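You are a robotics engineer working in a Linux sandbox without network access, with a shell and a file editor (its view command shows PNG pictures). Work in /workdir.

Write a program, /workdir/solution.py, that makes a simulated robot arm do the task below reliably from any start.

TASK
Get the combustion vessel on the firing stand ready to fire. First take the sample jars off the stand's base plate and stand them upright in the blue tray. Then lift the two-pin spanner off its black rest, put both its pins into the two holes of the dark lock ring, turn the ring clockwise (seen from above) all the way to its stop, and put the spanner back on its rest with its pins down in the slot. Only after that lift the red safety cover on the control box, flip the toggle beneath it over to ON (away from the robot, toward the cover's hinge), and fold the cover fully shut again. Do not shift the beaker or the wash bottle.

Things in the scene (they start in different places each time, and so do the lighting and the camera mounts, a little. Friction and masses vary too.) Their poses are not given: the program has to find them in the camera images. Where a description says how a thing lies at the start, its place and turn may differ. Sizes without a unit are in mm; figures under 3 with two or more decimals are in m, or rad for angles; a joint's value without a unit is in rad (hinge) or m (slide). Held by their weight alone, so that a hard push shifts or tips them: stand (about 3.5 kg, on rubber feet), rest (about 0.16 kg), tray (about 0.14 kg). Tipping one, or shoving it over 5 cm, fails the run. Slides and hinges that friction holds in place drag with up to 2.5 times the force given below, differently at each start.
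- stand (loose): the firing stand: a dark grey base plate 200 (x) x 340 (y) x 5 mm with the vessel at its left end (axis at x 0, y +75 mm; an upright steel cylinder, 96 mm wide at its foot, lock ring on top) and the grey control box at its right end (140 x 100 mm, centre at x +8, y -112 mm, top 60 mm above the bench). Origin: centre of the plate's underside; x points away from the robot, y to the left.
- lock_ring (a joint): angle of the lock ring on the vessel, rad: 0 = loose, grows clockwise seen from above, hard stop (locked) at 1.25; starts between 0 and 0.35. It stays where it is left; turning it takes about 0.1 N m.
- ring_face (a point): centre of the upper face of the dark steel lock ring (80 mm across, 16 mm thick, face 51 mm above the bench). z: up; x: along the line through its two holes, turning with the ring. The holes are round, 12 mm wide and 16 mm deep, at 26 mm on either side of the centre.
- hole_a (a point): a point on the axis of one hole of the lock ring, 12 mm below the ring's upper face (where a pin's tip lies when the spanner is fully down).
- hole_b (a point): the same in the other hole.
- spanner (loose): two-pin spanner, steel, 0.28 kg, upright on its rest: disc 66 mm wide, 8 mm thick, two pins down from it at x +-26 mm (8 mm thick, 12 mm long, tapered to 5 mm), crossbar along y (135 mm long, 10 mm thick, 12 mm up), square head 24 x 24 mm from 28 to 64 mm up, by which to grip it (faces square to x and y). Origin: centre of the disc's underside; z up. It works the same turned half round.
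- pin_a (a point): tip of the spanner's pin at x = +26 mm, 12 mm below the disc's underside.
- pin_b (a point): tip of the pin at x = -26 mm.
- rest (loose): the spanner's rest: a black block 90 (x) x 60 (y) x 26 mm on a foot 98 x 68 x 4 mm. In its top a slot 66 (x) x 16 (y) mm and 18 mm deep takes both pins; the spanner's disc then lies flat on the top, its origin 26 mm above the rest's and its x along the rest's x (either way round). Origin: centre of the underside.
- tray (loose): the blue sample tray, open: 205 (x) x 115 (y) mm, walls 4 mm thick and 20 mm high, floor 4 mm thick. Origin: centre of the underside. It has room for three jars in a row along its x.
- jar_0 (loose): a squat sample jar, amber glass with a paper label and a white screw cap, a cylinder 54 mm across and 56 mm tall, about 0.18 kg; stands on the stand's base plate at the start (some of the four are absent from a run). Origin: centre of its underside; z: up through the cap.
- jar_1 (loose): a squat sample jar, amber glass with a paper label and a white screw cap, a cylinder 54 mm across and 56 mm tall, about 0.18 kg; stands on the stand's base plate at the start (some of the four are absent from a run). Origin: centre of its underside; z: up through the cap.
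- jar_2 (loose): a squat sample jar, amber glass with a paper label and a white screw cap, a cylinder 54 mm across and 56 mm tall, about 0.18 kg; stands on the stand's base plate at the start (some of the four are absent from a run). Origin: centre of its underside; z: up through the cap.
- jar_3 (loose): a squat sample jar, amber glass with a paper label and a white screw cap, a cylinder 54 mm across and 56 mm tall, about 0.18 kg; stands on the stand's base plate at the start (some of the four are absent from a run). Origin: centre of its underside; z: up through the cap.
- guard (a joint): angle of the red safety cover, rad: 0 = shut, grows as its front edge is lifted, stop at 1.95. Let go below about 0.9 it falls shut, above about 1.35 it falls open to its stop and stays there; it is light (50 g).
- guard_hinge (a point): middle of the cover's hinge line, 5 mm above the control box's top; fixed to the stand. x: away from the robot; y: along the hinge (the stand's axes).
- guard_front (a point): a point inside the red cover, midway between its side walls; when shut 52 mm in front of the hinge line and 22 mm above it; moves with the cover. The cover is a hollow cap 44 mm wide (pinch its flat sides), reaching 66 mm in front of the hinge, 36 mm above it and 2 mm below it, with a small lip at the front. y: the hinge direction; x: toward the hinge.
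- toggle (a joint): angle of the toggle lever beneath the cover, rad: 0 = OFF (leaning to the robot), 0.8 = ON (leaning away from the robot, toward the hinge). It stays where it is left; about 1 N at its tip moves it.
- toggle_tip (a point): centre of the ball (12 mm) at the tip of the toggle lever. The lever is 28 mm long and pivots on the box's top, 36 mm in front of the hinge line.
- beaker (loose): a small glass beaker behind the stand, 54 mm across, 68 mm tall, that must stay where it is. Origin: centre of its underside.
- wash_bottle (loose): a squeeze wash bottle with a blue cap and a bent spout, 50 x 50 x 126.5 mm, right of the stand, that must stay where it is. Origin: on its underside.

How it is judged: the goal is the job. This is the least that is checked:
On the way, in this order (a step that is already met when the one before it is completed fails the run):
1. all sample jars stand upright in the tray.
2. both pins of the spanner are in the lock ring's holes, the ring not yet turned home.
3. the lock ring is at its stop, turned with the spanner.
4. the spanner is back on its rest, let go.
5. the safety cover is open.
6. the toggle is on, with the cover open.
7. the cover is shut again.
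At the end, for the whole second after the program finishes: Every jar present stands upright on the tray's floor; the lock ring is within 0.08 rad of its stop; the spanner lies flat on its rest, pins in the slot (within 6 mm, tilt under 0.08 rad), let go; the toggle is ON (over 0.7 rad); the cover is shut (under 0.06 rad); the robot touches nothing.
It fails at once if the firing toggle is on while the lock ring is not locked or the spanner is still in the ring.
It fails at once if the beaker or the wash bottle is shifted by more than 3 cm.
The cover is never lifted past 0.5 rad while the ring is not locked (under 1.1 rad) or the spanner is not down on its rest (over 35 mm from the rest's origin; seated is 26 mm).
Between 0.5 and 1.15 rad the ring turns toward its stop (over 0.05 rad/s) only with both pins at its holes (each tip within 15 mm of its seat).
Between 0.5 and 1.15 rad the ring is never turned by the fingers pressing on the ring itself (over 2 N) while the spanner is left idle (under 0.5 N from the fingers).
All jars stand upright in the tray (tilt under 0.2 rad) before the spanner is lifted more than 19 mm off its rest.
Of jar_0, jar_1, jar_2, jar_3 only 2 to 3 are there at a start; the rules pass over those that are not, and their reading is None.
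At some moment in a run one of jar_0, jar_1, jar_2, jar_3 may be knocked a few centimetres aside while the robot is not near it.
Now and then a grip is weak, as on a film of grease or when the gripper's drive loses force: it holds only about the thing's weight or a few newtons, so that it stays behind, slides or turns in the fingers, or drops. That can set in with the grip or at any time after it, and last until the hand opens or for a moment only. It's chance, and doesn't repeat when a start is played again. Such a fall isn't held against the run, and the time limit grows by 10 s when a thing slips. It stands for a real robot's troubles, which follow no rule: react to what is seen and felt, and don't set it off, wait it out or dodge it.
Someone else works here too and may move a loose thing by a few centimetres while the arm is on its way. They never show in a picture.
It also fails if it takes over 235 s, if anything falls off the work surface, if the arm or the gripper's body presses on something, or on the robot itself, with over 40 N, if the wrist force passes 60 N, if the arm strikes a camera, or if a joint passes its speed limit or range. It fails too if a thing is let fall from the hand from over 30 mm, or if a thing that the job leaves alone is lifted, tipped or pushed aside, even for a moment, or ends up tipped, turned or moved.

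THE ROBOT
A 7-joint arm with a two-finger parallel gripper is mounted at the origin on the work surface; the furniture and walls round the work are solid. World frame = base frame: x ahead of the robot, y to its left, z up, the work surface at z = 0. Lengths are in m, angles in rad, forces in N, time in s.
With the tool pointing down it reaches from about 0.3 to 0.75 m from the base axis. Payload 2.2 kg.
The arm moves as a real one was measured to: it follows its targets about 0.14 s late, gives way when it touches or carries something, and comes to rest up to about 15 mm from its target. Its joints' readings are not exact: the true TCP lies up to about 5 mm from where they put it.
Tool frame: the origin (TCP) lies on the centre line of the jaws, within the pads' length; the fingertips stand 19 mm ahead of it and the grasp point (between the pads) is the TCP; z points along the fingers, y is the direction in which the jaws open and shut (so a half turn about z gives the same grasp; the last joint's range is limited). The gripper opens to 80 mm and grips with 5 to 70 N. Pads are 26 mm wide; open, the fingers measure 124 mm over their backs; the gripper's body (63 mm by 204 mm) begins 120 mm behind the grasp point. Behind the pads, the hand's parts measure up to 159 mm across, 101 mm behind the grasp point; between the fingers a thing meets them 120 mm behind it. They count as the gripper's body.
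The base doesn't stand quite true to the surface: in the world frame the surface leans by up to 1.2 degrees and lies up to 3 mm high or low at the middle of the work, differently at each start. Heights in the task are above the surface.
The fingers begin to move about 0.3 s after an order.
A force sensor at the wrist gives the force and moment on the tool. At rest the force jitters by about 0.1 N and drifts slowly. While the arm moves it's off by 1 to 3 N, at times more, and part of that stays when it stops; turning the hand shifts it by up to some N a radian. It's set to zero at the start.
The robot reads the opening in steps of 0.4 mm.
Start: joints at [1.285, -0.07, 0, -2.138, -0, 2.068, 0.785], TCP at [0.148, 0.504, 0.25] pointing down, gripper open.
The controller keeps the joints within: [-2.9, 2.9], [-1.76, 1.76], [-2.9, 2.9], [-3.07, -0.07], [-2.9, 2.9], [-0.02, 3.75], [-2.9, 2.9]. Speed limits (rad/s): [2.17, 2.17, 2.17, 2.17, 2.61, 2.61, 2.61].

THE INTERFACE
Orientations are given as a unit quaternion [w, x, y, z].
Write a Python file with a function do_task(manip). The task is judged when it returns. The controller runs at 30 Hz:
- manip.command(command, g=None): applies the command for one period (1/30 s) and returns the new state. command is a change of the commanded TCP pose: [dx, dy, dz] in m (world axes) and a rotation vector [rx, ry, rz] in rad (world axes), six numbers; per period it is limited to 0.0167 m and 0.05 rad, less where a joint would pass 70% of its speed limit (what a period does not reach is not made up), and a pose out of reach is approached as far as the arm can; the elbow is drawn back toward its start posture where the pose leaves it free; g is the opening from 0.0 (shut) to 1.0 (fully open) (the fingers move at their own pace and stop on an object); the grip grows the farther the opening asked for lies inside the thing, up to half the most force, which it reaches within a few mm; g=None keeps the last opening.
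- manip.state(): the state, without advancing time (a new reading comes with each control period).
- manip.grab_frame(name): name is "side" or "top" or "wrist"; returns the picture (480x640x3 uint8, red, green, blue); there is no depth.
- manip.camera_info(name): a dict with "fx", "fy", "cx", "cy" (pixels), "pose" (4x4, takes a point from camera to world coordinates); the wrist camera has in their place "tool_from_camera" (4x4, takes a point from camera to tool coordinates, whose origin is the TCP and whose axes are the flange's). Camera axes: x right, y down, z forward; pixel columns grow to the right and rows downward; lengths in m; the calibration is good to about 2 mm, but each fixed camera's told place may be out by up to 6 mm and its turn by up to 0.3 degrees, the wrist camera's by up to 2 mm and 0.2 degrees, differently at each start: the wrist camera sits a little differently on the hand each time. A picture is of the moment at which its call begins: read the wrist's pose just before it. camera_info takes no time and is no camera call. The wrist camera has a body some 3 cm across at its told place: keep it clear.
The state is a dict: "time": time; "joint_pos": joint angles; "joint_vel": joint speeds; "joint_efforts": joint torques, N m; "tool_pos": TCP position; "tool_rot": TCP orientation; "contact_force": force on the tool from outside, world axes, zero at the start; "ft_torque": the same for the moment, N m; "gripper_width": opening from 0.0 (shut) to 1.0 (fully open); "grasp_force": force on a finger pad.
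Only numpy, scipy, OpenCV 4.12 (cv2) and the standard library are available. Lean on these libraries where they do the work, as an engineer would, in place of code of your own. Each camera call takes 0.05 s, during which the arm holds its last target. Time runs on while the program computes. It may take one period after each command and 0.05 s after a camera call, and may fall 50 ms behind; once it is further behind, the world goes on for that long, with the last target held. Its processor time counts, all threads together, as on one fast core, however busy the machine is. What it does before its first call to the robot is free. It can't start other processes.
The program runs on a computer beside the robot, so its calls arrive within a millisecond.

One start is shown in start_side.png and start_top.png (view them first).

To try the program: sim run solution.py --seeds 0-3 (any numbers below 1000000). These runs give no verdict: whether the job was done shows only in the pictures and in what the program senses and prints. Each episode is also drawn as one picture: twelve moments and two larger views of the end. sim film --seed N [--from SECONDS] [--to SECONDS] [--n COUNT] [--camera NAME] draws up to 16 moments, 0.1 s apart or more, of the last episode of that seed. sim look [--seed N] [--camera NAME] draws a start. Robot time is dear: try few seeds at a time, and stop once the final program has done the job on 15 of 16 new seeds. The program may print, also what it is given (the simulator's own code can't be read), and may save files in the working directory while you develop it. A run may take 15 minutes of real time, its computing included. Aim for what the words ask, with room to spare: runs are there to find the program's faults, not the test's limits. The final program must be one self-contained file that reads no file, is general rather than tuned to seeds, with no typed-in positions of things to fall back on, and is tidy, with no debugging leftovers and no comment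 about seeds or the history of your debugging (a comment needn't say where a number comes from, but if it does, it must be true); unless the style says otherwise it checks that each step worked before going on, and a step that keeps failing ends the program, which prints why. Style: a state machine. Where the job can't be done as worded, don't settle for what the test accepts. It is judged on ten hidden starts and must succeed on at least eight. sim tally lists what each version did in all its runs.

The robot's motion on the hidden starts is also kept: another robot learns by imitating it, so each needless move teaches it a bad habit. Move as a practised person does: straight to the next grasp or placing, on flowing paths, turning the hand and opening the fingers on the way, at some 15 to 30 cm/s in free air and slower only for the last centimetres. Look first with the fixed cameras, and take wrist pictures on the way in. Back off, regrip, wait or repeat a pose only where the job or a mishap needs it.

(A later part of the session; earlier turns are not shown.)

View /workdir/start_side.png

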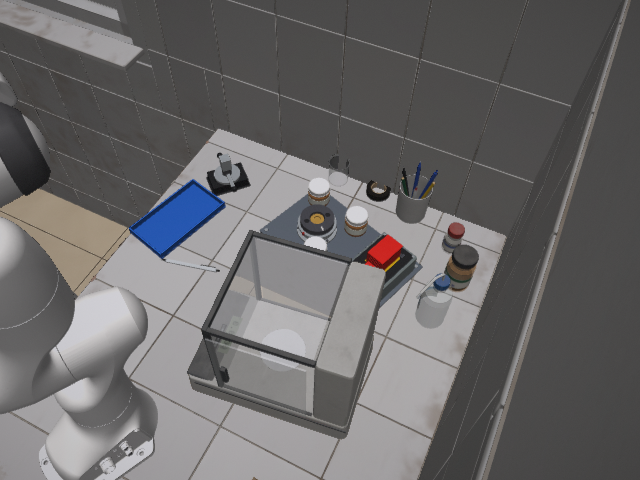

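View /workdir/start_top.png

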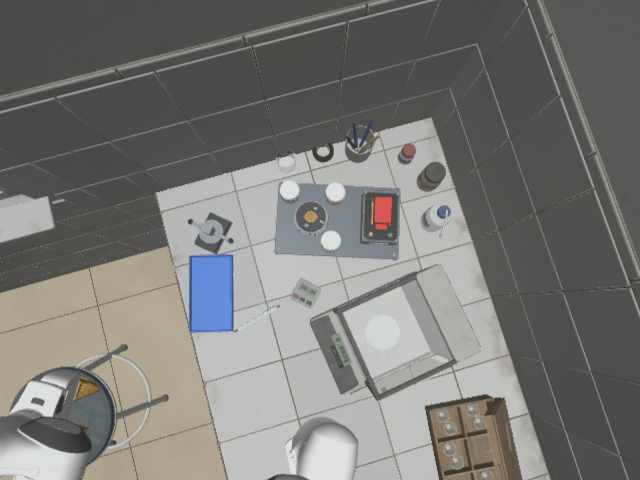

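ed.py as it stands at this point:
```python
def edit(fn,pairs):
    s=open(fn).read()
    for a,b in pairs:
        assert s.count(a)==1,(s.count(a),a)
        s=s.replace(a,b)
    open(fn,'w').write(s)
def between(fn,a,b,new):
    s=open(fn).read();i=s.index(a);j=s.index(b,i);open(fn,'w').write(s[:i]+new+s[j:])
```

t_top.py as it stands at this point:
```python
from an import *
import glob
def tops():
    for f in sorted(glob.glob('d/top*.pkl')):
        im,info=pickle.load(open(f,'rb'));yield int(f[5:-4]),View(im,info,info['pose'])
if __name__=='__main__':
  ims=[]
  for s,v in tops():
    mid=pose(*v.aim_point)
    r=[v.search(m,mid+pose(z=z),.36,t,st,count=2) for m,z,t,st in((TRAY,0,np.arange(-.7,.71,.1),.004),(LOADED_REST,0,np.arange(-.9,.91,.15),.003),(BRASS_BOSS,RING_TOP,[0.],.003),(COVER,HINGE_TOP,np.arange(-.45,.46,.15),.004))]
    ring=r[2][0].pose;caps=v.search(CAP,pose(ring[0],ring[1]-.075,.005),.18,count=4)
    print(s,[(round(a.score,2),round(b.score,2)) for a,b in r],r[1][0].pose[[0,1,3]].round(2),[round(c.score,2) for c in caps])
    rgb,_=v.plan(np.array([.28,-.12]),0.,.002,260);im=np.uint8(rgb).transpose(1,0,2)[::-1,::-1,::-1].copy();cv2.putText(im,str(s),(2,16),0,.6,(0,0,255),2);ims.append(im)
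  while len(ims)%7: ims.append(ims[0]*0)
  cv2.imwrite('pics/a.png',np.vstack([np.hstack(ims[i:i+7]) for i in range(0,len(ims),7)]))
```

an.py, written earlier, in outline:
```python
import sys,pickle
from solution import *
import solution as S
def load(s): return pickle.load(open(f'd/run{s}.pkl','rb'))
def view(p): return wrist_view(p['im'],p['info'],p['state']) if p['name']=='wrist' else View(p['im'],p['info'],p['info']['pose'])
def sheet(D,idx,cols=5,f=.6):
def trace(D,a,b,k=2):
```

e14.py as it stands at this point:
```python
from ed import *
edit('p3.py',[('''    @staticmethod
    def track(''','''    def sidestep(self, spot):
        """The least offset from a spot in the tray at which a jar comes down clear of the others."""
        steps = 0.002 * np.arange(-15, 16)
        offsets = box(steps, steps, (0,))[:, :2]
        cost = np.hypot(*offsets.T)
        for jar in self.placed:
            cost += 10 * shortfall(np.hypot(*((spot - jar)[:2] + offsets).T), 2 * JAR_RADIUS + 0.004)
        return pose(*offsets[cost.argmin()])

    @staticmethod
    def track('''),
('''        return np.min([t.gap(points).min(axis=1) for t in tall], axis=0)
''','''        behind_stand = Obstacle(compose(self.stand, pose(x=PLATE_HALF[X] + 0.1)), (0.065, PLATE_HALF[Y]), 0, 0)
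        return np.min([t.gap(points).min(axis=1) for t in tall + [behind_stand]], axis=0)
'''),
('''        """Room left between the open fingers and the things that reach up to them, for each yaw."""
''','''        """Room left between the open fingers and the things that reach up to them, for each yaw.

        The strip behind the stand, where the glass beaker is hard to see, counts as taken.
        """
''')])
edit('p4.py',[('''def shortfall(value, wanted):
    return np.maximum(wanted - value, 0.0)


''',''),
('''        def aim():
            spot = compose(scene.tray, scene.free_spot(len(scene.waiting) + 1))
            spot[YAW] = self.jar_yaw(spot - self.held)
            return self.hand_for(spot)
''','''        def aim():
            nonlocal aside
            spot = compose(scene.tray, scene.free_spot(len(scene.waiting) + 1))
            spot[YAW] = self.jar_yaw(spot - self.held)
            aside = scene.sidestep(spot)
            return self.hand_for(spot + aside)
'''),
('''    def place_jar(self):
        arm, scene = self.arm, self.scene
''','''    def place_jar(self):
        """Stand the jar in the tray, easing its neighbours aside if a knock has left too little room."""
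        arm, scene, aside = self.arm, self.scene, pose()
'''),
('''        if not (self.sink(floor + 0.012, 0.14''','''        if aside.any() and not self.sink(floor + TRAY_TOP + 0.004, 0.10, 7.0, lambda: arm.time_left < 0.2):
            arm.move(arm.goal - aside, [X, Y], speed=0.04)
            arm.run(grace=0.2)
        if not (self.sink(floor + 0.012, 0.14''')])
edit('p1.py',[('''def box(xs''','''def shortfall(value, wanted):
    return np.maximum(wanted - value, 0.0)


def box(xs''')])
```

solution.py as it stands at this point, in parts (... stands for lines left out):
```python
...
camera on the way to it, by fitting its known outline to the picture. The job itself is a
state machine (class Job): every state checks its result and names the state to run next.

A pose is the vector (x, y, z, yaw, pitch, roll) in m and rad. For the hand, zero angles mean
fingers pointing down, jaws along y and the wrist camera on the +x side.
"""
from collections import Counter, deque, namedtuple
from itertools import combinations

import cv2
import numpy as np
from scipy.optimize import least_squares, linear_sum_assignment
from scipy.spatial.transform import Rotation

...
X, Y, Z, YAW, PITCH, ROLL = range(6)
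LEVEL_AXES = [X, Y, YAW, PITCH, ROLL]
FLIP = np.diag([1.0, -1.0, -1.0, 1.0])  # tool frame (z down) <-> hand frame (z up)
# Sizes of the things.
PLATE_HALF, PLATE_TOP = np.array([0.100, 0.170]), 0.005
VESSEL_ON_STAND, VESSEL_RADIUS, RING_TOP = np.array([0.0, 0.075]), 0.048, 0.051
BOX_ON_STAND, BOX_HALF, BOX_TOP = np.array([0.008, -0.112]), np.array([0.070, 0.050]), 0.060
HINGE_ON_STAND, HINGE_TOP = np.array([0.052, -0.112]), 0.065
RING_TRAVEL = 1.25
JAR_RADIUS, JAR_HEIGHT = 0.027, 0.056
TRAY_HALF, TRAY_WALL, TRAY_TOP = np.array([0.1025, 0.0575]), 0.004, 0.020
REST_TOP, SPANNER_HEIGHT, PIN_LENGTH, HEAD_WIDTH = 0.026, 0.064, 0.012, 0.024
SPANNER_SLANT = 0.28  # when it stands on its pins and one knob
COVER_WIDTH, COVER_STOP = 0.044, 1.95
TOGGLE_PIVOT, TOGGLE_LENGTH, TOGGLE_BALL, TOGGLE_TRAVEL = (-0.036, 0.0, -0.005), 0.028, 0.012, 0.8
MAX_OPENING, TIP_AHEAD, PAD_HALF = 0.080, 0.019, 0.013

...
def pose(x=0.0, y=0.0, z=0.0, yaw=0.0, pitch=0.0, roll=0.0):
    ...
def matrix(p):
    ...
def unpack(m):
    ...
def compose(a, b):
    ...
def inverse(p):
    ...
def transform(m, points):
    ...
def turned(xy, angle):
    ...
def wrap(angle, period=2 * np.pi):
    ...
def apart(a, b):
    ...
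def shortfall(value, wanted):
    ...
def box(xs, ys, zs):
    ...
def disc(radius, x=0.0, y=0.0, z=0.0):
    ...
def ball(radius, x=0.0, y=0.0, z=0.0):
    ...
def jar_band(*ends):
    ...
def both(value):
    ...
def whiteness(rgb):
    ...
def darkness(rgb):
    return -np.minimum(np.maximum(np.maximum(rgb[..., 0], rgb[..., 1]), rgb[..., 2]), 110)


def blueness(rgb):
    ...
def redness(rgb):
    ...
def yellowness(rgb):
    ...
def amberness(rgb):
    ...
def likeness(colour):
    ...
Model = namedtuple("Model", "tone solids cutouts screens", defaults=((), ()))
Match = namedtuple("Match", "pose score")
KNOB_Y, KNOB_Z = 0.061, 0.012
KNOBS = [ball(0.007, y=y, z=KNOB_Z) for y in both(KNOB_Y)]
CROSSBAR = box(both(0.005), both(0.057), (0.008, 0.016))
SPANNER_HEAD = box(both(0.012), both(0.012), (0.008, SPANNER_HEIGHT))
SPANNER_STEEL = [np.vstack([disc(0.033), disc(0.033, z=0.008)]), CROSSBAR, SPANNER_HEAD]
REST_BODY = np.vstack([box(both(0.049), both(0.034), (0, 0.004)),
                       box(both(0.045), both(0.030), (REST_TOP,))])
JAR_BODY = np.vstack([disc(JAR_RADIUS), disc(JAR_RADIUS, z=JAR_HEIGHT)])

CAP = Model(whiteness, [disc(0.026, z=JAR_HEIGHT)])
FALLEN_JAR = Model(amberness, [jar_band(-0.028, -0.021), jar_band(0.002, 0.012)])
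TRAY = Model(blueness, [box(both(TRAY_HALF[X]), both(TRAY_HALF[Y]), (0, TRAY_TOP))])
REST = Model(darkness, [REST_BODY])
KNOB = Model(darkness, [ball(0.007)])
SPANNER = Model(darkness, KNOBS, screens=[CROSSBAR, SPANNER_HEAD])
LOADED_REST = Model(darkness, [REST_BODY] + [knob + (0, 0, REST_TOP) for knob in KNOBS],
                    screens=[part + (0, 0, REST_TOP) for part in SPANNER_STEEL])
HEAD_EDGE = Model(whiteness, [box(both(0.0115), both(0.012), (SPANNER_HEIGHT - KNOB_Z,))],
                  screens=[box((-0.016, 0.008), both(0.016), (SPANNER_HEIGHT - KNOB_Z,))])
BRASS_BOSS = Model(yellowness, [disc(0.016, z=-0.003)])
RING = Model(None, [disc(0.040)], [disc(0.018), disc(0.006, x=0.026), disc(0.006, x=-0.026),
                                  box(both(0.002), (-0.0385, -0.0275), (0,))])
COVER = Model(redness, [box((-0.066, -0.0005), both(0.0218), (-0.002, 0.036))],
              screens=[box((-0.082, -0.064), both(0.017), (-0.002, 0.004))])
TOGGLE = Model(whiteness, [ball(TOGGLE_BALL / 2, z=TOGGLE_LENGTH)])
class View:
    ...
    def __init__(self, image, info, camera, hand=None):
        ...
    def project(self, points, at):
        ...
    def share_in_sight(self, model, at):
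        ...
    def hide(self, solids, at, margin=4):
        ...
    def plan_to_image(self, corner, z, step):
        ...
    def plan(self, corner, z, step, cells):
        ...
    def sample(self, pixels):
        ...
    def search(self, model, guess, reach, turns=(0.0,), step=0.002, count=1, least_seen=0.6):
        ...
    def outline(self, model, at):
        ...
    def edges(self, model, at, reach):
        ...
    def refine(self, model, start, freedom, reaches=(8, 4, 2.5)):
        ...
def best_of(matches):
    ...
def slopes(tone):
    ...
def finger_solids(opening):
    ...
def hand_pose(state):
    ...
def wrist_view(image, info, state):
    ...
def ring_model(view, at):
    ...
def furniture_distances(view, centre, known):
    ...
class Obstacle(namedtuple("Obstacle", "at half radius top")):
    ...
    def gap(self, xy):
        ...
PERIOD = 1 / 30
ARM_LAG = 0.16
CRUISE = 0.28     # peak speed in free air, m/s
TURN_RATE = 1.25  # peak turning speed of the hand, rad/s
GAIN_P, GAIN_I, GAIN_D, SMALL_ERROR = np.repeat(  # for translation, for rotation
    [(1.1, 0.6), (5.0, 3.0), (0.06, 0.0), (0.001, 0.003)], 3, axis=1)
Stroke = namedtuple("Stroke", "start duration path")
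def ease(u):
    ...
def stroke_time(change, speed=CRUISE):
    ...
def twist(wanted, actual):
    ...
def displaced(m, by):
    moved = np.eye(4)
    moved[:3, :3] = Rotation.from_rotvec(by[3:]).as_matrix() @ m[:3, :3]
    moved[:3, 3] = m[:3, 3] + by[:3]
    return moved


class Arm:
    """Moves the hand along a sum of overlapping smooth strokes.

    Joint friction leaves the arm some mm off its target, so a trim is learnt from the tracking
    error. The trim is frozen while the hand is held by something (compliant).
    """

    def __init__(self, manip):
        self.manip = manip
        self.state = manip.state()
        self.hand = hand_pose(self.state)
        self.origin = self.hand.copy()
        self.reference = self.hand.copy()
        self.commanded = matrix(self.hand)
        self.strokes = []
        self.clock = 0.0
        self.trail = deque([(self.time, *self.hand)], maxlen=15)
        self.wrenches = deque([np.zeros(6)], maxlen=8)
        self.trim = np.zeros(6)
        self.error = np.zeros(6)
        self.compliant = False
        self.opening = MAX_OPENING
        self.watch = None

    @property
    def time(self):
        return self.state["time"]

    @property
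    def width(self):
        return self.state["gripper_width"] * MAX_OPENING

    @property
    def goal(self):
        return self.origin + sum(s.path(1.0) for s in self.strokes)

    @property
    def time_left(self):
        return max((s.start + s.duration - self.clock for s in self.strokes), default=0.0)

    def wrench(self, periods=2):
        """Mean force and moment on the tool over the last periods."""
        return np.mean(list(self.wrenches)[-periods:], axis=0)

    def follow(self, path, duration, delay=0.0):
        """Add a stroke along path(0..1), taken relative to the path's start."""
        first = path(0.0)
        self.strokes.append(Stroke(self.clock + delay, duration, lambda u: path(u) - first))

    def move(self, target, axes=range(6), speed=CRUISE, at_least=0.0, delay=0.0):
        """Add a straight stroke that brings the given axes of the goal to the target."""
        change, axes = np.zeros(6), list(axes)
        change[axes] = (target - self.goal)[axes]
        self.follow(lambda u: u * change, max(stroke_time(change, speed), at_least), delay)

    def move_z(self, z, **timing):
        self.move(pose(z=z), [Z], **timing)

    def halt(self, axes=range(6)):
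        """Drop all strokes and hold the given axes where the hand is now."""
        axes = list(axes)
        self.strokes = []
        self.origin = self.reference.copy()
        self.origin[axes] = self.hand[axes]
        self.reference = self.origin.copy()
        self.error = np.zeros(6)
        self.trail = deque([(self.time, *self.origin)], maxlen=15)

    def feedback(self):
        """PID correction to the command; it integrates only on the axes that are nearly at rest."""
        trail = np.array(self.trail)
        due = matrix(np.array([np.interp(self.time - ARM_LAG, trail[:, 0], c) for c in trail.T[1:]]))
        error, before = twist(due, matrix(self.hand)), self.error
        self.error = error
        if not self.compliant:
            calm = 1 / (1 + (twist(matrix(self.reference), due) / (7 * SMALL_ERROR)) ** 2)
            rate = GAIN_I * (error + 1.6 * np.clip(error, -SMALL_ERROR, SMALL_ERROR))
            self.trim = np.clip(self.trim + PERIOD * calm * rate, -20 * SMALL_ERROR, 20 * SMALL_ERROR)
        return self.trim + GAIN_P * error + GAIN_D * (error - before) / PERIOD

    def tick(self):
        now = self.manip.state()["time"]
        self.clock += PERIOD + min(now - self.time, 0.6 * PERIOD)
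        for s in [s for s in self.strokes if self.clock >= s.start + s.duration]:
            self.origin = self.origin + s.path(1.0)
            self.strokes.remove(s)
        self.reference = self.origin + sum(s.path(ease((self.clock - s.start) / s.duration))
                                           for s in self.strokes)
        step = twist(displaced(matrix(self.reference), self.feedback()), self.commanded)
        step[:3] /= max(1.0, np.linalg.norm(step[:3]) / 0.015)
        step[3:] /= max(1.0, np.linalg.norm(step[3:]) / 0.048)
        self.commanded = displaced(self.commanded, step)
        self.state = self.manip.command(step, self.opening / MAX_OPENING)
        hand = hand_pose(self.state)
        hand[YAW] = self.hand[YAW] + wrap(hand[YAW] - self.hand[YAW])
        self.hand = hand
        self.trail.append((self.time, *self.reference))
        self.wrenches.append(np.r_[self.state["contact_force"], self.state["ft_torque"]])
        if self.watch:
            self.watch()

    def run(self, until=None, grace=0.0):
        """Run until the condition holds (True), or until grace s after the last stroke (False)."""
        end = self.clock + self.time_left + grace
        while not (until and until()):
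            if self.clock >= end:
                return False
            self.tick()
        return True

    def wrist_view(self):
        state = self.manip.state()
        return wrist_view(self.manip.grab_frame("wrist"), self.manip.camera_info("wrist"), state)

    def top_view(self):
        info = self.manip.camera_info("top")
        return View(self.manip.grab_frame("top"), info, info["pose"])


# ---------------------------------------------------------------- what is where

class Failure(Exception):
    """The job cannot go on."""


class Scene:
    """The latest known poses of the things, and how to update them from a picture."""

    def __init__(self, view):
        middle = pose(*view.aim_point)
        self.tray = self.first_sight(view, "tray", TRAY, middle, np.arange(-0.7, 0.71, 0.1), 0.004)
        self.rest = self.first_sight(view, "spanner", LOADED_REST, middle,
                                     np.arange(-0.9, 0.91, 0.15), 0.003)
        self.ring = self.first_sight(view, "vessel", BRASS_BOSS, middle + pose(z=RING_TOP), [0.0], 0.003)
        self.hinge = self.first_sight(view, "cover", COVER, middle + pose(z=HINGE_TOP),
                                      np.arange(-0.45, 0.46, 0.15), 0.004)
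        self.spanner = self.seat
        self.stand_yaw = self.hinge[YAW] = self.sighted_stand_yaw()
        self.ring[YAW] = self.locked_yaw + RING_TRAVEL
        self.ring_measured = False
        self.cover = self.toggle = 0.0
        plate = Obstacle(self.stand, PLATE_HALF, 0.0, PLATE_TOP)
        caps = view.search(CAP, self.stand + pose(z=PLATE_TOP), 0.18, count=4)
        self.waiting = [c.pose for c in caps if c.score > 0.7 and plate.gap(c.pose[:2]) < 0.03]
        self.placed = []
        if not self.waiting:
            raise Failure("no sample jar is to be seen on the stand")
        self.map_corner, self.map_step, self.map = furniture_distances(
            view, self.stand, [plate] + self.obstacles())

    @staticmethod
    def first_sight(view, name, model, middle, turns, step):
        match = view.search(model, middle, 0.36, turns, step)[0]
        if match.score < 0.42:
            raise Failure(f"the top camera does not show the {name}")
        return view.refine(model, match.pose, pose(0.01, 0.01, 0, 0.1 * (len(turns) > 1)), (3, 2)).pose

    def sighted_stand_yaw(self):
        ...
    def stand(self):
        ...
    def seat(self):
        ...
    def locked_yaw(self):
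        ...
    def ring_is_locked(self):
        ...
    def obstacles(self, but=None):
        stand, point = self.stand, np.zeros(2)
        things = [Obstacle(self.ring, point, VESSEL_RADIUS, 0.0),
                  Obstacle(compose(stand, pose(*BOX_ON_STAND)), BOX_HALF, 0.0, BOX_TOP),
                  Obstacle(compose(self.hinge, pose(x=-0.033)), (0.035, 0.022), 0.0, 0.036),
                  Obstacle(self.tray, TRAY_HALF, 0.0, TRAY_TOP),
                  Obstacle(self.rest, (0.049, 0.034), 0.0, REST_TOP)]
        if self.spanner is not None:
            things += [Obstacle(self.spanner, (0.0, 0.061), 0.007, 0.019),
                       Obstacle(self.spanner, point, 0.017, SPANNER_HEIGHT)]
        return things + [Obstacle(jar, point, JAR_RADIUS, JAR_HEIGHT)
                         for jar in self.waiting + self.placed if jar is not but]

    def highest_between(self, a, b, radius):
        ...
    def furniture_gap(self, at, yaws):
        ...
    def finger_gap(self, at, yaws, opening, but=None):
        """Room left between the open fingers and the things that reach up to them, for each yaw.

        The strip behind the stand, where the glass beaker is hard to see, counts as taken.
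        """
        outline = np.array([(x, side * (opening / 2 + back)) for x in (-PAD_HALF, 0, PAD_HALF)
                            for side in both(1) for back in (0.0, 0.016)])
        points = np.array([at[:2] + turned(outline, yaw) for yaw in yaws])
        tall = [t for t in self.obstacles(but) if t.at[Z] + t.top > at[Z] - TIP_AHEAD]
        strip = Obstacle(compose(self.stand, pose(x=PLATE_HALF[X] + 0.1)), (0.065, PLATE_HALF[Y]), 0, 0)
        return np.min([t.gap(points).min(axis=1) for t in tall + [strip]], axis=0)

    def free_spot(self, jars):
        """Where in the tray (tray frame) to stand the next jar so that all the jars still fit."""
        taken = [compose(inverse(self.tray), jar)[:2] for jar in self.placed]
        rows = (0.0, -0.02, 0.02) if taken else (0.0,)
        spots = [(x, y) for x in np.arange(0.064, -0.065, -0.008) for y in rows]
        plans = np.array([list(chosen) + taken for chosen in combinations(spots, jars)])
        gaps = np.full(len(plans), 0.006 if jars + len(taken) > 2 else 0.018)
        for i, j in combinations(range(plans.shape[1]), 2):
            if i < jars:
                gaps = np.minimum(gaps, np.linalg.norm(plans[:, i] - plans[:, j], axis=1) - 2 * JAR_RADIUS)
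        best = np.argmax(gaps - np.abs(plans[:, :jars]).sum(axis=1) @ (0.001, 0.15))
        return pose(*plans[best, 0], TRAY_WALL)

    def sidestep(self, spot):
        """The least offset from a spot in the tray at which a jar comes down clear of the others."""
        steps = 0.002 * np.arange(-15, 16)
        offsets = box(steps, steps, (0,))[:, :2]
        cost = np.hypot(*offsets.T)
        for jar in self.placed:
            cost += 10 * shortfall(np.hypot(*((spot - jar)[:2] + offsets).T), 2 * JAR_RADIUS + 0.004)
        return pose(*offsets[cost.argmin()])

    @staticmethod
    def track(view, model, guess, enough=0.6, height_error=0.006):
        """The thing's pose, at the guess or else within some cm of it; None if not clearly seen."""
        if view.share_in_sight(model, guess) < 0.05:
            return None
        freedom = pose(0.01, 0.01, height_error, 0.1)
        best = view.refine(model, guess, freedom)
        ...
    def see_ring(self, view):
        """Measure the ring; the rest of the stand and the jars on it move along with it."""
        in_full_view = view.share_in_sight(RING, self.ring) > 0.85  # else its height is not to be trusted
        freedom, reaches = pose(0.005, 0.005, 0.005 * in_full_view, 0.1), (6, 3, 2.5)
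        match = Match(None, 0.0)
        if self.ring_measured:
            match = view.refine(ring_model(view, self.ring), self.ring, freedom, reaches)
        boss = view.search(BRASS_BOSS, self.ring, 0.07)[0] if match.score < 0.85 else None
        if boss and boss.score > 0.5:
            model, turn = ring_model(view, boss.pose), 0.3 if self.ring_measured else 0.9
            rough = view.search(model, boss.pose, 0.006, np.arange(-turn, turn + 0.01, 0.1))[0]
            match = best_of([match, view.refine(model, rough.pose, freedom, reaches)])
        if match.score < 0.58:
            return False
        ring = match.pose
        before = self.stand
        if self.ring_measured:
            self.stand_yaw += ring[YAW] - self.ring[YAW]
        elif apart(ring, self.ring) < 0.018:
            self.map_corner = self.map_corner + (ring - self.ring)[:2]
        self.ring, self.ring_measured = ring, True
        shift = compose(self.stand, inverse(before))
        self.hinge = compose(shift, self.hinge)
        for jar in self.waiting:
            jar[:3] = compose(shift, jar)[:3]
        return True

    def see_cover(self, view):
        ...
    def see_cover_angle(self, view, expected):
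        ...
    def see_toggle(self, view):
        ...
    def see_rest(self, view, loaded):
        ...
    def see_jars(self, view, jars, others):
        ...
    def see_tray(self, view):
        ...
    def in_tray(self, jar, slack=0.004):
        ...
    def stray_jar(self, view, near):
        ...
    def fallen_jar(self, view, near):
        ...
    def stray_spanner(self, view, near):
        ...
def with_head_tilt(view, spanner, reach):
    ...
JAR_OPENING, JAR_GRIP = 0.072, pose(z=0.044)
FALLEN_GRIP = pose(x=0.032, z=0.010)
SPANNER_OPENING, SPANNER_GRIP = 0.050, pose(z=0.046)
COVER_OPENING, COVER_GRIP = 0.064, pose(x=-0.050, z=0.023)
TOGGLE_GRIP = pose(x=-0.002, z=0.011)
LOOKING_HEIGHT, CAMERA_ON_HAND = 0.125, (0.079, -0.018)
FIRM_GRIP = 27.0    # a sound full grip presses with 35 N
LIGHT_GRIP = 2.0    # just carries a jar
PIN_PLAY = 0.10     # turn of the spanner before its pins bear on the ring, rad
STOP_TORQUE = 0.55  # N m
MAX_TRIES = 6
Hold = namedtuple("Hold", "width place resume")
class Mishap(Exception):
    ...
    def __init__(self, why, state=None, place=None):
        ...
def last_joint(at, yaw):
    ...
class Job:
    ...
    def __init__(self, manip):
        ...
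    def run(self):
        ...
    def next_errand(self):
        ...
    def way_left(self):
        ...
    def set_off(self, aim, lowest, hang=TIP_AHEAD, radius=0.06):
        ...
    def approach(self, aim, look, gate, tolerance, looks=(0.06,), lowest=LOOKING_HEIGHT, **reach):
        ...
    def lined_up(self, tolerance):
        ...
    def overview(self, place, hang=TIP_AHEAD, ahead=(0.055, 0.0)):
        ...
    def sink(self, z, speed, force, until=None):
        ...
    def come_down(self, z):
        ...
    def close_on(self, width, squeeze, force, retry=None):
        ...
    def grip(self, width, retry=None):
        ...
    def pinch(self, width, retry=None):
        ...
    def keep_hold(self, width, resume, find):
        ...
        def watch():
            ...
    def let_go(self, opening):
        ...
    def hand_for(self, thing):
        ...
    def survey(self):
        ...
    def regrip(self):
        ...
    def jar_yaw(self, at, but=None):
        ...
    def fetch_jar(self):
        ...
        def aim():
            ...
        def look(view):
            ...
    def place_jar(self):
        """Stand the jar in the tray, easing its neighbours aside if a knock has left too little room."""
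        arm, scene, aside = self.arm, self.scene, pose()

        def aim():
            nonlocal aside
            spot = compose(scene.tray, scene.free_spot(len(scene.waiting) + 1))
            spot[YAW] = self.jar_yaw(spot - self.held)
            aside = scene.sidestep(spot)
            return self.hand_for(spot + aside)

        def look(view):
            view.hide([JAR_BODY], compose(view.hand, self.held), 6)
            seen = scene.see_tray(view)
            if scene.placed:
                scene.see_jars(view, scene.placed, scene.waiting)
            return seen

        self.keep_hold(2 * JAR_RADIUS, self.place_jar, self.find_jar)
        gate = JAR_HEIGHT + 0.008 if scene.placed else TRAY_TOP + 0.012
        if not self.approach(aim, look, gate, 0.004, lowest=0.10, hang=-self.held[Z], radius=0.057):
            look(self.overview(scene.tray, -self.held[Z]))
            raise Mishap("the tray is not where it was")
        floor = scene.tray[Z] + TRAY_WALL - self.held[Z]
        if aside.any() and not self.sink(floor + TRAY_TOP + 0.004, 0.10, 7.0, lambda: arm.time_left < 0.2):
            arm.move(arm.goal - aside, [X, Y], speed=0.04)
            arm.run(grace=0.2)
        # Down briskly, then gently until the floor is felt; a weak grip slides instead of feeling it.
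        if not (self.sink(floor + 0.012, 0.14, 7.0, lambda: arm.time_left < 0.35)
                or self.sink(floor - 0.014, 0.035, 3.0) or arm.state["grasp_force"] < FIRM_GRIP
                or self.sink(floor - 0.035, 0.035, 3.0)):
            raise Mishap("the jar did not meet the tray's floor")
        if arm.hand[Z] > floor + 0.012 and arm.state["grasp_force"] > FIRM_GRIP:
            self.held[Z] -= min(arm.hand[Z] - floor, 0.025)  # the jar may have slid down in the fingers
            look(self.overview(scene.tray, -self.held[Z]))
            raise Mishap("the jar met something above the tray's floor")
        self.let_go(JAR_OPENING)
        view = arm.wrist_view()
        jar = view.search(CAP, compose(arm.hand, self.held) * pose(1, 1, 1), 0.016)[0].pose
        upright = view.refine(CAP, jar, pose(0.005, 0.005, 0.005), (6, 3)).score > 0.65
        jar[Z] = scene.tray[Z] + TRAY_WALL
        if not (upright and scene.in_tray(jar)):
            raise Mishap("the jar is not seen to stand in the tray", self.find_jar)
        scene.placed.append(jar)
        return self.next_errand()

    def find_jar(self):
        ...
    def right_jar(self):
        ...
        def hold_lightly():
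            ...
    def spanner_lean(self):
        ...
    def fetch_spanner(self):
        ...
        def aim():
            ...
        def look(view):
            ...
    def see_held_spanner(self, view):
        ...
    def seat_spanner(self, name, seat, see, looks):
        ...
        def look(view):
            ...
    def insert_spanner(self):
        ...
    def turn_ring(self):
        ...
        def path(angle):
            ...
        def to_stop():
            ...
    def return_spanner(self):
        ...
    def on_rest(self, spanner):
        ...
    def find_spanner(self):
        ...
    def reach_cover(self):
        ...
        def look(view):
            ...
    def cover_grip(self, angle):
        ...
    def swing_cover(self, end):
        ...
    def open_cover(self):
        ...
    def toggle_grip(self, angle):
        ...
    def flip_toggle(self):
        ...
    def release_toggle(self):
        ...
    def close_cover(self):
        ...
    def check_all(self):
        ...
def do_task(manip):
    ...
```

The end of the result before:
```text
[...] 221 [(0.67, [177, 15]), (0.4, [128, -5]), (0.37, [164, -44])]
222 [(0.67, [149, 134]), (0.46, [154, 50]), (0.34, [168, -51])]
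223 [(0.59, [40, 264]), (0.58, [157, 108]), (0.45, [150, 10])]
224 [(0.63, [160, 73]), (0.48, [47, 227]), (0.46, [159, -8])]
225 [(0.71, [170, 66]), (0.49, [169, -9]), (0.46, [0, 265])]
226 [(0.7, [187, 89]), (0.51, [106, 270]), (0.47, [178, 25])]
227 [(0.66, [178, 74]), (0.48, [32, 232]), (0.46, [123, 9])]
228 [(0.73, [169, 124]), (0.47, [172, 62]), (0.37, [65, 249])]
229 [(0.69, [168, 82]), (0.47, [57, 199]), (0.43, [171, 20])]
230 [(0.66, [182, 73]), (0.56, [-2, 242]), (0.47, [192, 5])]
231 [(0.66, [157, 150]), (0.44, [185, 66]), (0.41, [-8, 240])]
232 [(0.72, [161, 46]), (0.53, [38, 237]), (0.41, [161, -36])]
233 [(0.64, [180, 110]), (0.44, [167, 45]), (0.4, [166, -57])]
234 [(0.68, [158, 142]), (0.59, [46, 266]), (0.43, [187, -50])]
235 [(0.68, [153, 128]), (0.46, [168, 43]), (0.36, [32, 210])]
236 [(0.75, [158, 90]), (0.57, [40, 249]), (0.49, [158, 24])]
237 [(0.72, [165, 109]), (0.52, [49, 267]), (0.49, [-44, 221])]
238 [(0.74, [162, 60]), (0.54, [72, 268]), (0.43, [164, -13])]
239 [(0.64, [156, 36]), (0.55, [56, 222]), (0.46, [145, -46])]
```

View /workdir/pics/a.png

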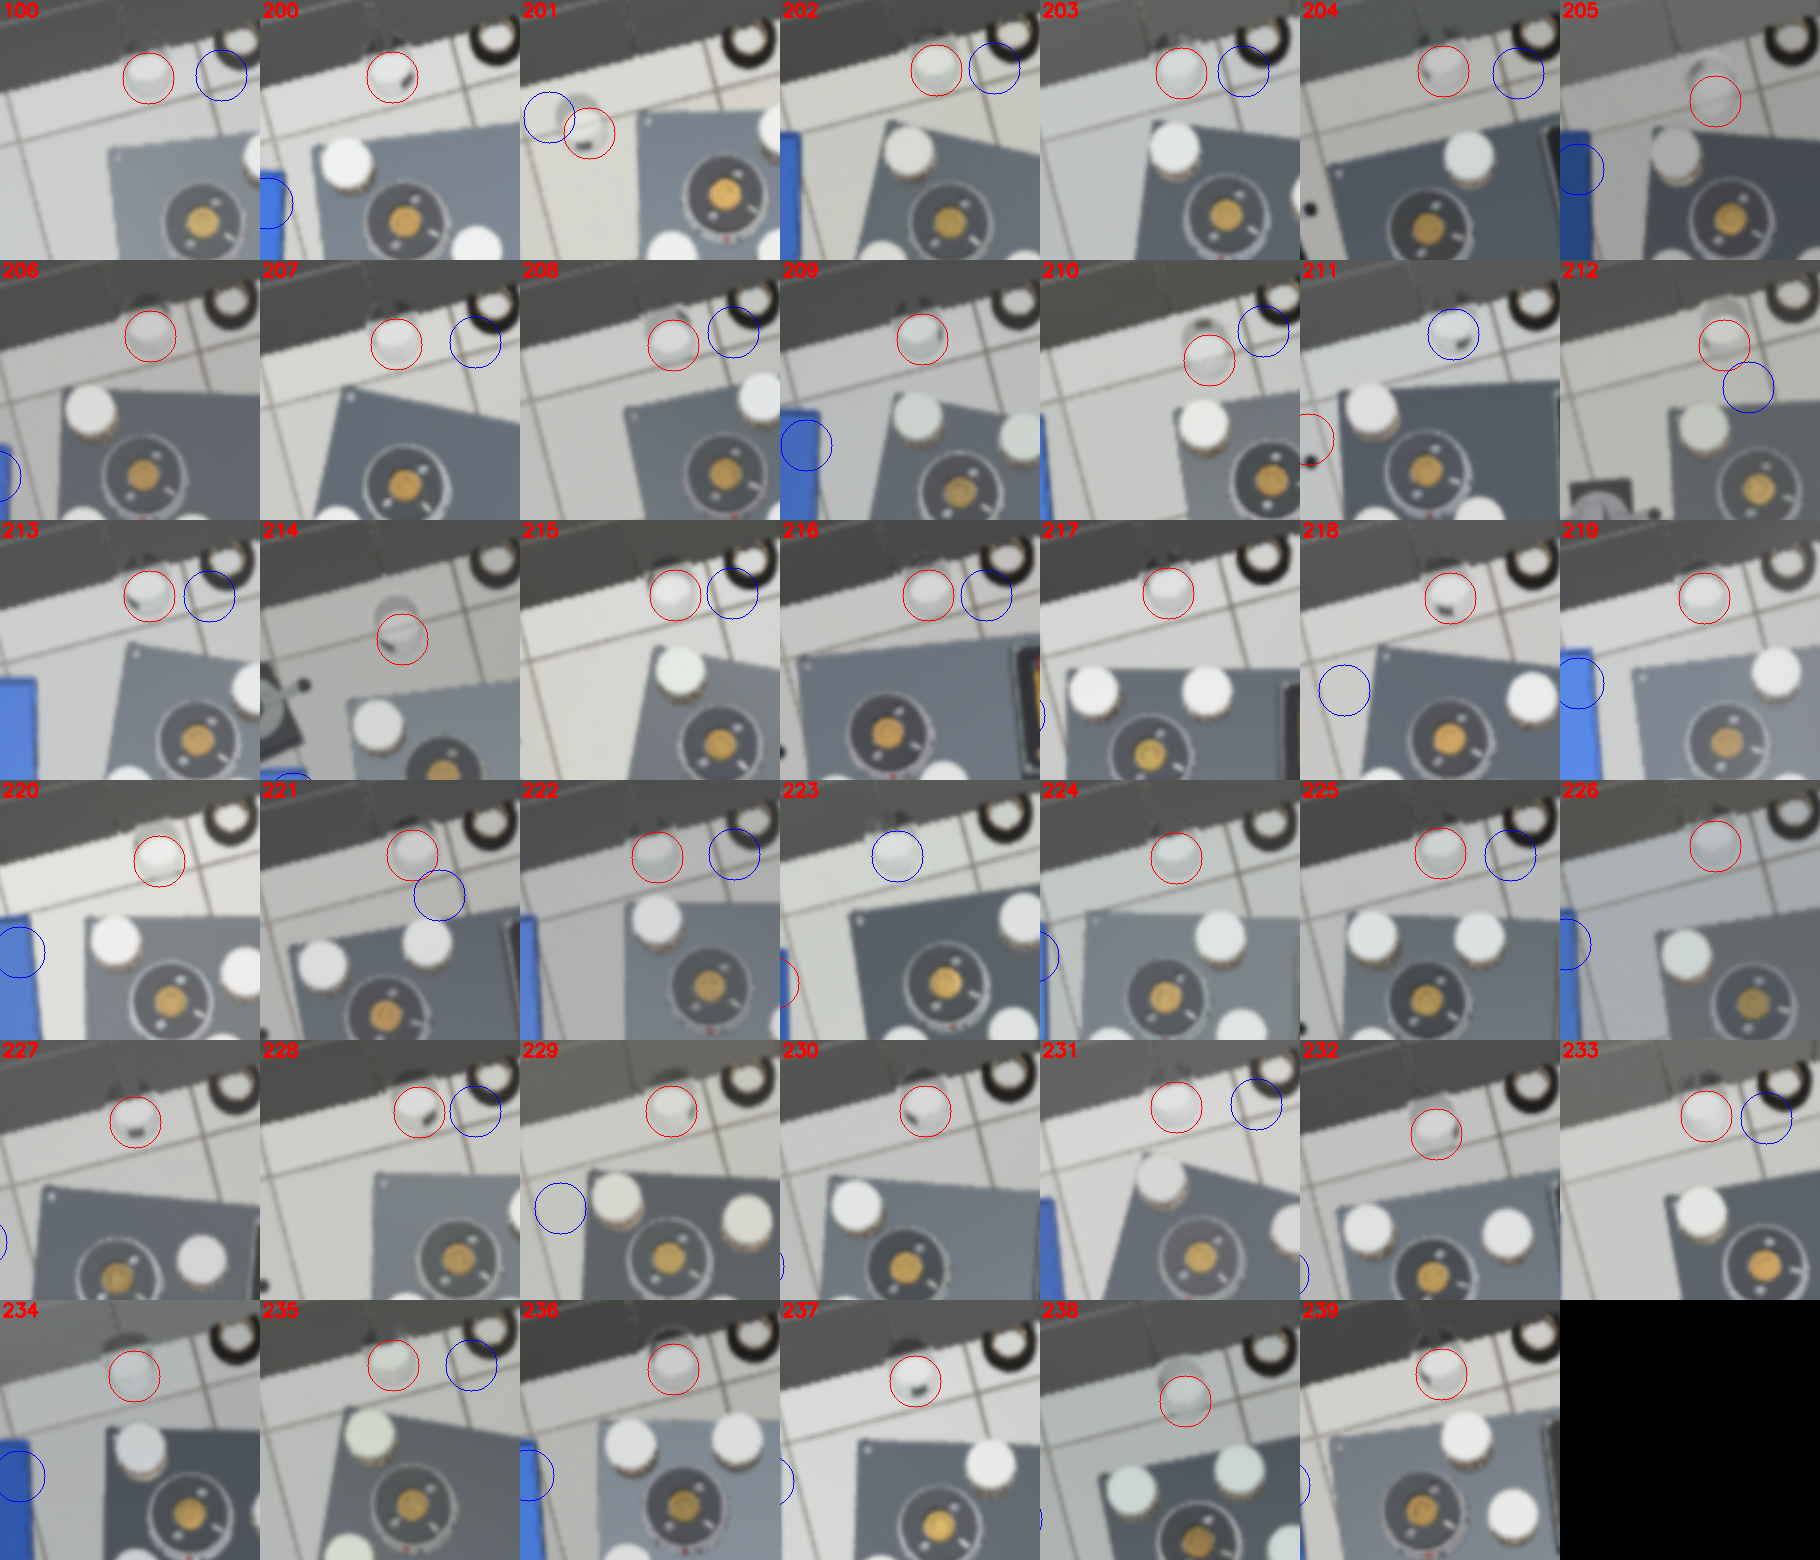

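```bash
cd /workdir && cat > e17.py <<'EOF'
from ed import *
edit('p1.py',[('rgb[..., 2]), 110)','rgb[..., 2]), 150)'),
('TRAY = Model(','BEAKER = Model(lambda rgb: -3 * whiteness(rgb),\n               [np.vstack([disc(BEAKER_RADIUS), disc(BEAKER_RADIUS, z=BEAKER_HEIGHT)])])\nTRAY = Model('),
('TRAY_HALF, TRAY_WALL, TRAY_TOP =','BEAKER_RADIUS, BEAKER_HEIGHT = 0.027, 0.068\nTRAY_HALF, TRAY_WALL, TRAY_TOP =')])
between('p3.py','        caps = view.search(CAP, self.stand +','    @staticmethod\n    def first_sight','''        caps = view.search(CAP, self.stand + pose(z=PLATE_TOP), 0.18, count=6)
        self.waiting = [c.pose for c in caps if c.score > 0.6 and plate.gap(c.pose[:2]) == 0]
        self.placed, self.beaker = [], None
        if not self.waiting:
            raise Failure("no sample jar is to be seen on the stand")
        known = [plate] + self.obstacles()
        self.map_corner, self.map_step, self.map = furniture_distances(view, self.stand, known)
        self.beaker = self.sight_beaker(view, known)

    def sight_beaker(self, view, known):
        """The glass shows only as a slightly darker outline, so all that is darker still is masked."""
        value = view.soft.max(axis=2)
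        view.hidden = cv2.dilate(np.uint8(value < 0.6 * np.percentile(value, 90)), None)
        view.hide([box(both(PLATE_HALF[X]), both(PLATE_HALF[Y]), (0,))], self.stand, 2)
        matches = view.search(BEAKER, compose(self.stand, pose(*PLATE_HALF / 2)), 0.2, count=8)
        return best_of(m for m in matches if min(t.gap(m.pose[:2]) for t in known) > 0.02).pose

''')
between('p3.py','    def free_spot','    def sidestep','''    def free_spot(self, jars):
        """Where in the tray (tray frame) to stand the next jar so that all the jars still fit.

        The far end is left out where the hand could only reach it by turning its back on a wall.
        """
        columns, yaws = np.arange(0.064, -0.065, -0.008), self.tray[YAW] + np.array([0.0, 0.3, 0.6])
        columns = [x for x in columns
                   if x < 0.036 or self.furniture_gap(compose(self.tray, pose(x)), yaws).max() > 0.016]
        spots = np.array([(x, y) for x in columns for y in (0.0, -0.02, 0.02)])
        plans = spots[list(combinations(range(len(spots)), jars))].transpose(1, 0, 2)
        taken = [compose(inverse(self.tray), jar)[:2] for jar in self.placed]
        gaps = np.full(plans.shape[1], 0.006 if jars + len(taken) > 2 else 0.018)
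        for a, b in [*combinations(plans, 2), *product(plans, taken)]:
            gaps = np.minimum(gaps, np.hypot(*(a - b).T) - 2 * JAR_RADIUS)
        best = np.argmax(gaps - (plans ** 2).sum(axis=0) @ (0.02, 4.0))
        return pose(*plans[0, best], TRAY_WALL)

''')
edit('p3.py',[('''        """Room left between the open fingers and the things that reach up to them, for each yaw.

        The strip behind the stand, where the glass beaker is hard to see, counts as taken.
        """
''','''        """Room left between the open fingers and the things that reach up to them, for each yaw."""
'''),
('''        strip = Obstacle(compose(self.stand, pose(x=PLATE_HALF[X] + 0.1)), (0.065, PLATE_HALF[Y]), 0, 0)
        return np.min([t.gap(points).min(axis=1) for t in tall + [strip]], axis=0)
''','''        return np.min([t.gap(points).min(axis=1) for t in tall], axis=0)
'''),
('''        if self.spanner is not None:
            things''','''        if self.beaker is not None:
            things.append(Obstacle(self.beaker, point, BEAKER_RADIUS + 0.004, BEAKER_HEIGHT))
        if self.spanner is not None:
            things'''),
('''            self.map_corner = self.map_corner + (ring - self.ring)[:2]
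''','''            misplaced = (ring - self.ring) * pose(1, 1)  # the top camera's error
            self.map_corner = self.map_corner + misplaced[:2]
            self.beaker = None if self.beaker is None else self.beaker + misplaced
''')])
edit('p1.py',[('import combinations','import combinations, product')])
edit('p4.py',[('''        view = arm.wrist_view()
        jar = view.search(CAP, compose(arm.hand, self.held) * pose(1, 1, 1), 0.016)[0].pose
        upright = view.refine(CAP, jar, pose(0.005, 0.005, 0.005), (6, 3)).score > 0.65
''','''        jar, score = arm.wrist_view().search(CAP, compose(arm.hand, self.held) * pose(1, 1, 1), 0.016)[0]
'''),('if not (upright and scene.in_tray(jar)):','if score < 0.6 or not scene.in_tray(jar):')])
EOF
python3 e17.py; cat p1.py p2.py p3.py p4.py > solution.py
cat > t_plan.py <<'EOF'
from t_top import *
import time,types
for s,v in tops():
    t=time.time();sc=Scene(v);t=time.time()-t
    j=Job.__new__(Job);j.scene=sc;j.arm=types.SimpleNamespace(goal=pose(.148,.504,.25,1.285))
    o='';tm=0
    while sc.waiting:
        jar=min(sc.waiting,key=lambda q:apart(q,sc.tray));a=jar+JAR_GRIP;y=j.jar_yaw(a,jar);j.arm.goal=a+pose(yaw=y)
        o+=' | pick %.2f f%.0f w%.0f'%(y,1e3*sc.finger_gap(a,[y],.072,jar)[0],1e3*sc.furniture_gap(a,[y])[0])
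        sc.waiting=[q for q in sc.waiting if q is not jar];t0=time.time()
        l=sc.free_spot(len(sc.waiting)+1);tm=max(tm,time.time()-t0);sp=compose(sc.tray,l);a=sp*pose(1,1,1)+JAR_GRIP;y=j.jar_yaw(a);j.arm.goal=a+pose(yaw=y)
        o+=' put(%.0f,%.0f) %.2f w%.0f%s'%(l[0]*1e3,l[1]*1e3,y,1e3*sc.furniture_gap(a,[y])[0],'*'*int(sc.sidestep(sp).any()));sc.placed.append(sp)
    print(s,'%.2f %.3f'%(t,tm),(compose(inverse(sc.stand),sc.beaker)[:2]*1e3).astype(int),'lean %.2f'%j.spanner_lean(),o)
EOF
python3 t_plan.py
cat > t_dk.py <<'EOF'
from an import *
old=lambda rgb:-np.minimum(rgb.max(axis=-1),110)
R={}
for s in (5,6,7,8,9,11,12,13):
  for p in load(s)['pics']:
    if p['name']!='wrist':continue
    v=view(p)
    for n,po,sc in p['fits']:
        if n=='SPANNER' and sc>.5: v2=view(p);v.hide(SPANNER_STEEL+KNOBS,po)
        if n in('REST','LOADED_REST','SPANNER') and sc>.7:
            w=v2 if n=='SPANNER' else v;m=getattr(S,n);f=pose(.01,.01,.001 if n=='REST' else .006,.1)
            a,b=w.refine(m._replace(tone=old),po+pose(.002,.002),f),w.refine(m,po+pose(.002,.002),f)
            R.setdefault(n,[]).append(np.r_[(b.pose-a.pose)[:4]*1e3,a.score,b.score])
for n,r in R.items(): print(n,len(r),np.mean(r,0),np.min(r,0),np.max(r,0),sep='\n  ')
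EOF
python3 t_dk.py
```

```text
100 0.39 0.002 [172 112] lean 0.00  | pick -0.05 f13 w116 put(32,0) 0.85 w19 | pick -0.50 f11 w67 put(-40,0) -0.15 w15
200 0.45 0.003 [165  70] lean 0.00  | pick 0.30 f12 w26 put(40,0) 0.00 w53 | pick 0.65 f12 w148 put(-32,0) 0.00 w52
201 0.36 0.011 [ 77 222] lean 0.00  | pick -0.15 f13 w132 put(64,0) 0.10 w26 | pick 0.15 f12 w115 put(0,0) 0.10 w31 | pick -0.15 f13 w52 put(-64,0) 0.10 w45
202 0.35 0.008 [167 129] lean 0.02  | pick -0.45 f11 w130 put(40,-20) 0.00 w23 | pick 0.05 f13 w37 put(-8,20) -0.10 w34 | pick 0.90 f13 w82 put(-64,0) 0.00 w57
203 0.42 0.002 [155 144] lean 0.00  | pick 0.15 f14 w32 put(40,0) 0.05 w15 | pick 1.05 f13 w113 put(-32,0) 0.10 w18
204 0.42 0.002 [172  20] lean 0.00  | pick 0.05 f13 w137 put(40,0) 0.05 w63 | pick 0.00 f13 w58 put(-32,0) 0.05 w129
205 0.41 0.009 [136 105] lean 0.00  | pick -0.25 f12 w127 put(64,0) 0.00 w325 | pick 0.30 f13 w273 put(0,0) 0.05 w276 | pick -1.05 f11 w49 put(-64,0) 0.00 w231
206 0.42 0.014 [160  76] lean 0.00  | pick -0.20 f12 w149 put(64,0) -0.05 w42 | pick 0.10 f10 w14 put(0,0) 0.00 w44 | pick 0.10 f13 w118 put(-64,0) 0.00 w49
207 0.32 0.001 [157 119] lean 0.04  | pick -0.40 f13 w132 put(32,0) -0.85 w14 | pick 0.05 f20 w103 put(-40,0) 0.45 w16
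208 0.34 0.002 [153 100] lean 0.00  | pick 0.00 f15 w45 put(32,0) 0.00 w23 | pick 0.35 f13 w117 put(-40,0) 0.00 w27
209 0.43 0.020 [161 151] lean 0.00  | pick 0.00 f15 w40 put(56,0) -0.05 w20 | pick -0.35 f13 w93 put(0,-20) -0.05 w79 | pick 0.80 f13 w82 put(-64,0) 0.00 w63
210 0.44 0.012 [150 119] lean 0.00  | pick 0.30 f13 w45 put(48,0) 0.10 w23 | pick 0.00 f13 w105 put(-8,-20) 0.10 w52 | pick -1.15 f11 w86 put(-64,0) 0.05 w39
211 0.47 0.016 [155  38] lean 0.00  | pick -0.10 f12 w142 put(64,0) -0.05 w46 | pick 0.95 f24 w8 put(0,0) 0.00 w66 | pick 0.35 f12 w146 put(-64,0) 0.00 w122
212 0.36 0.001 [169 104] lean 0.00  | pick 0.25 f12 w53 put(40,0) 0.00 w61 | pick -1.20 f12 w85 put(-32,0) 0.00 w126
213 0.32 0.010 [153 157] lean 0.00  | pick -0.30 f12 w123 put(64,0) 0.00 w21 | pick 0.10 f11 w95 put(0,0) 0.00 w81 | pick -0.45 f12 w83 put(-64,0) 0.00 w82
214 0.31 0.001 [-150   95] lean 0.00  | pick -0.15 f13 w87 put(40,0) 0.00 w83 | pick 0.40 f13 w73 put(-32,0) 0.05 w113
215 0.34 0.001 [154 155] lean 0.00  | pick 0.00 f14 w40 put(40,0) 0.00 w64 | pick 1.15 f13 w103 put(-32,0) 0.00 w127
216 0.38 0.002 [152  16] lean 0.00  | pick -0.05 f13 w145 put(40,0) 0.00 w66 | pick 0.30 f12 w149 put(-32,0) 0.00 w128
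217 0.46 0.003 [181  55] lean 0.00  | pick 0.20 f13 w30 put(40,0) 0.05 w36 | pick -0.20 f13 w76 put(-32,0) 0.00 w37
218 0.47 0.008 [157  94] lean 0.00  | pick -0.20 f12 w149 put(32,-20) 0.05 w25 | pick 0.05 f16 w104 put(-16,20) -1.00 w18 | pick -1.00 f13 w63 put(-64,-20) 0.20 w33
219 0.48 0.007 [166  80] lean 0.00  | pick -0.15 f12 w126 put(32,-20) 0.05 w25 | pick -0.05 f13 w54 put(-16,20) -0.05 w60 | pick 0.20 f11 w113 put(-64,-20) 0.20 w101
220 0.35 0.007 [158  88] lean 0.00  | pick 0.25 f12 w32 put(48,0) 0.10 w18 | pick 0.20 f13 w110 put(-8,-20) 0.10 w76 | pick -0.75 f11 w93 put(-64,0) 0.10 w83
221 0.30 0.001 [173  16] lean 0.00  | pick 0.45 f12 w37 put(40,0) 0.00 w75 | pick 0.00 f13 w52 put(-32,0) 0.00 w137
222 0.33 0.001 [148 132] lean 0.00  | pick 0.15 f13 w17 put(32,0) 0.05 w21 | pick 1.15 f13 w85 put(-40,0) 0.05 w52
223 0.32 0.011 [154 106] lean 0.00  | pick 0.00 f14 w135 put(64,0) 0.05 w32 | pick 0.30 f12 w132 put(0,0) 0.05 w50 | pick -1.05 f13 w35 put(-64,0) 0.00 w55
224 0.32 0.006 [160  72] lean 0.00  | pick -0.25 f12 w144 put(40,-20) 0.00 w22 | pick -0.25 f12 w59 put(-8,20) -0.10 w18 | pick 0.85 f12 w136 put(-64,0) 0.00 w41
225 0.32 0.010 [166  65] lean 0.00  | pick -0.35 f13 w143 put(64,0) 0.00 w40 | pick 0.15 f11 w16 put(0,0) 0.05 w95 | pick -0.20 f12 w62 put(-64,0) 0.00 w151
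226 0.33 0.001 [182  89] lean 0.00  | pick 0.40 f13 w50 put(40,0) 0.05 w24 | pick -0.10 f11 w106 put(-32,0) 0.05 w55
227 0.32 0.001 [177  76] lean 0.00  | pick -0.30 f12 w154 put(40,0) -0.05 w22 | pick 1.10 f12 w103 put(-32,0) 0.00 w22
228 0.36 0.010 [167 122] lean 0.00  | pick -0.20 f12 w113 put(64,0) 0.05 w45 | pick 0.10 f13 w90 put(0,0) 0.05 w104 | pick -0.75 f11 w75 put(-64,0) 0.05 w168
229 0.35 0.005 [168  79] lean 0.00  | pick 0.30 f13 w25 put(32,-20) 0.05 w19 | pick 0.10 f11 w108 put(-16,20) -1.10 w15 | pick -0.90 f12 w73 put(-64,-20) 0.10 w18
230 0.41 0.018 [179  70] lean 0.00  | pick -0.30 f12 w131 put(64,0) 0.05 w29 | pick 0.25 f12 w31 put(0,0) 0.10 w33 | pick 0.15 f12 w111 put(-64,0) 0.10 w73
231 0.32 0.011 [156 149] lean 0.06  | pick 0.10 f21 w25 put(64,0) 0.10 w25 | pick 0.10 f20 w100 put(0,0) 0.10 w53 | pick 0.95 f12 w107 put(-64,0) 0.10 w65
232 0.32 0.011 [158  44] lean 0.00  | pick 0.00 f13 w133 put(64,0) 0.05 w26 | pick 0.50 f13 w37 put(0,0) 0.05 w27 | pick -0.85 f13 w73 put(-64,0) 0.00 w56
233 0.33 0.001 [178 108] lean 0.00  | pick 0.80 f29 w10 put(40,0) 0.00 w27 | pick 0.00 f14 w102 put(-32,0) 0.00 w43
234 0.33 0.010 [157 140] lean 0.00  | pick -0.15 f12 w122 put(64,0) 0.00 w306 | pick 0.10 f11 w261 put(0,0) 0.05 w257 | pick 1.15 f12 w113 put(-64,0) 0.05 w205
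235 0.32 0.001 [152 126] lean 0.00  | pick -0.25 f12 w147 put(40,0) 0.05 w68 | pick 0.05 f13 w19 put(-32,0) 0.05 w139
236 0.32 0.010 [158  86] lean 0.00  | pick -0.10 f12 w141 put(48,0) 0.05 w22 | pick 0.20 f11 w17 put(-8,-20) 0.10 w79 | pick -0.10 f13 w49 put(-64,0) 0.05 w65
237 0.34 0.001 [163 107] lean 0.00  | pick -0.25 f11 w128 put(40,0) 0.00 w21 | pick -0.25 f11 w73 put(-32,0) 0.00 w31
238 0.37 0.012 [163  59] lean 0.00  | pick 0.40 f13 w44 put(64,0) 0.10 w23 | pick 0.00 f13 w59 put(0,0) 0.10 w26 | pick -0.90 f12 w81 put(-64,0) 0.05 w43
239 0.35 0.001 [154  35] lean 0.00  | pick 0.05 f11 w28 put(40,0) 0.10 w26 | pick -1.05 f11 w103 put(-32,0) 0.10 w31
LOADED_REST
  18
  [ 0.3983 -0.0826  1.1176  0.0086  0.8892  0.8894]
  [-0.1472 -0.3789  0.5777 -1.0081  0.7397  0.7808]
  [1.3075 0.0093 2.1988 1.151  0.9875 0.9718]
SPANNER
  44
  [ 0.1369 -0.0784  0.3496 -0.1298  0.9738  0.9671]
  [ 0.0139 -0.1563  0.0989 -1.6794  0.6944  0.6944]
  [0.2095 0.0338 0.5824 0.4497 1.     1.    ]
REST
  8
  [ 0.2823 -0.2058  1.0158 -0.6384  0.9636  0.9801]
  [ 0.1565 -0.3688  0.2214 -1.8461  0.925   0.9512]
  [ 0.4368 -0.0905  1.6586  0.5515  1.      1.    ]
```

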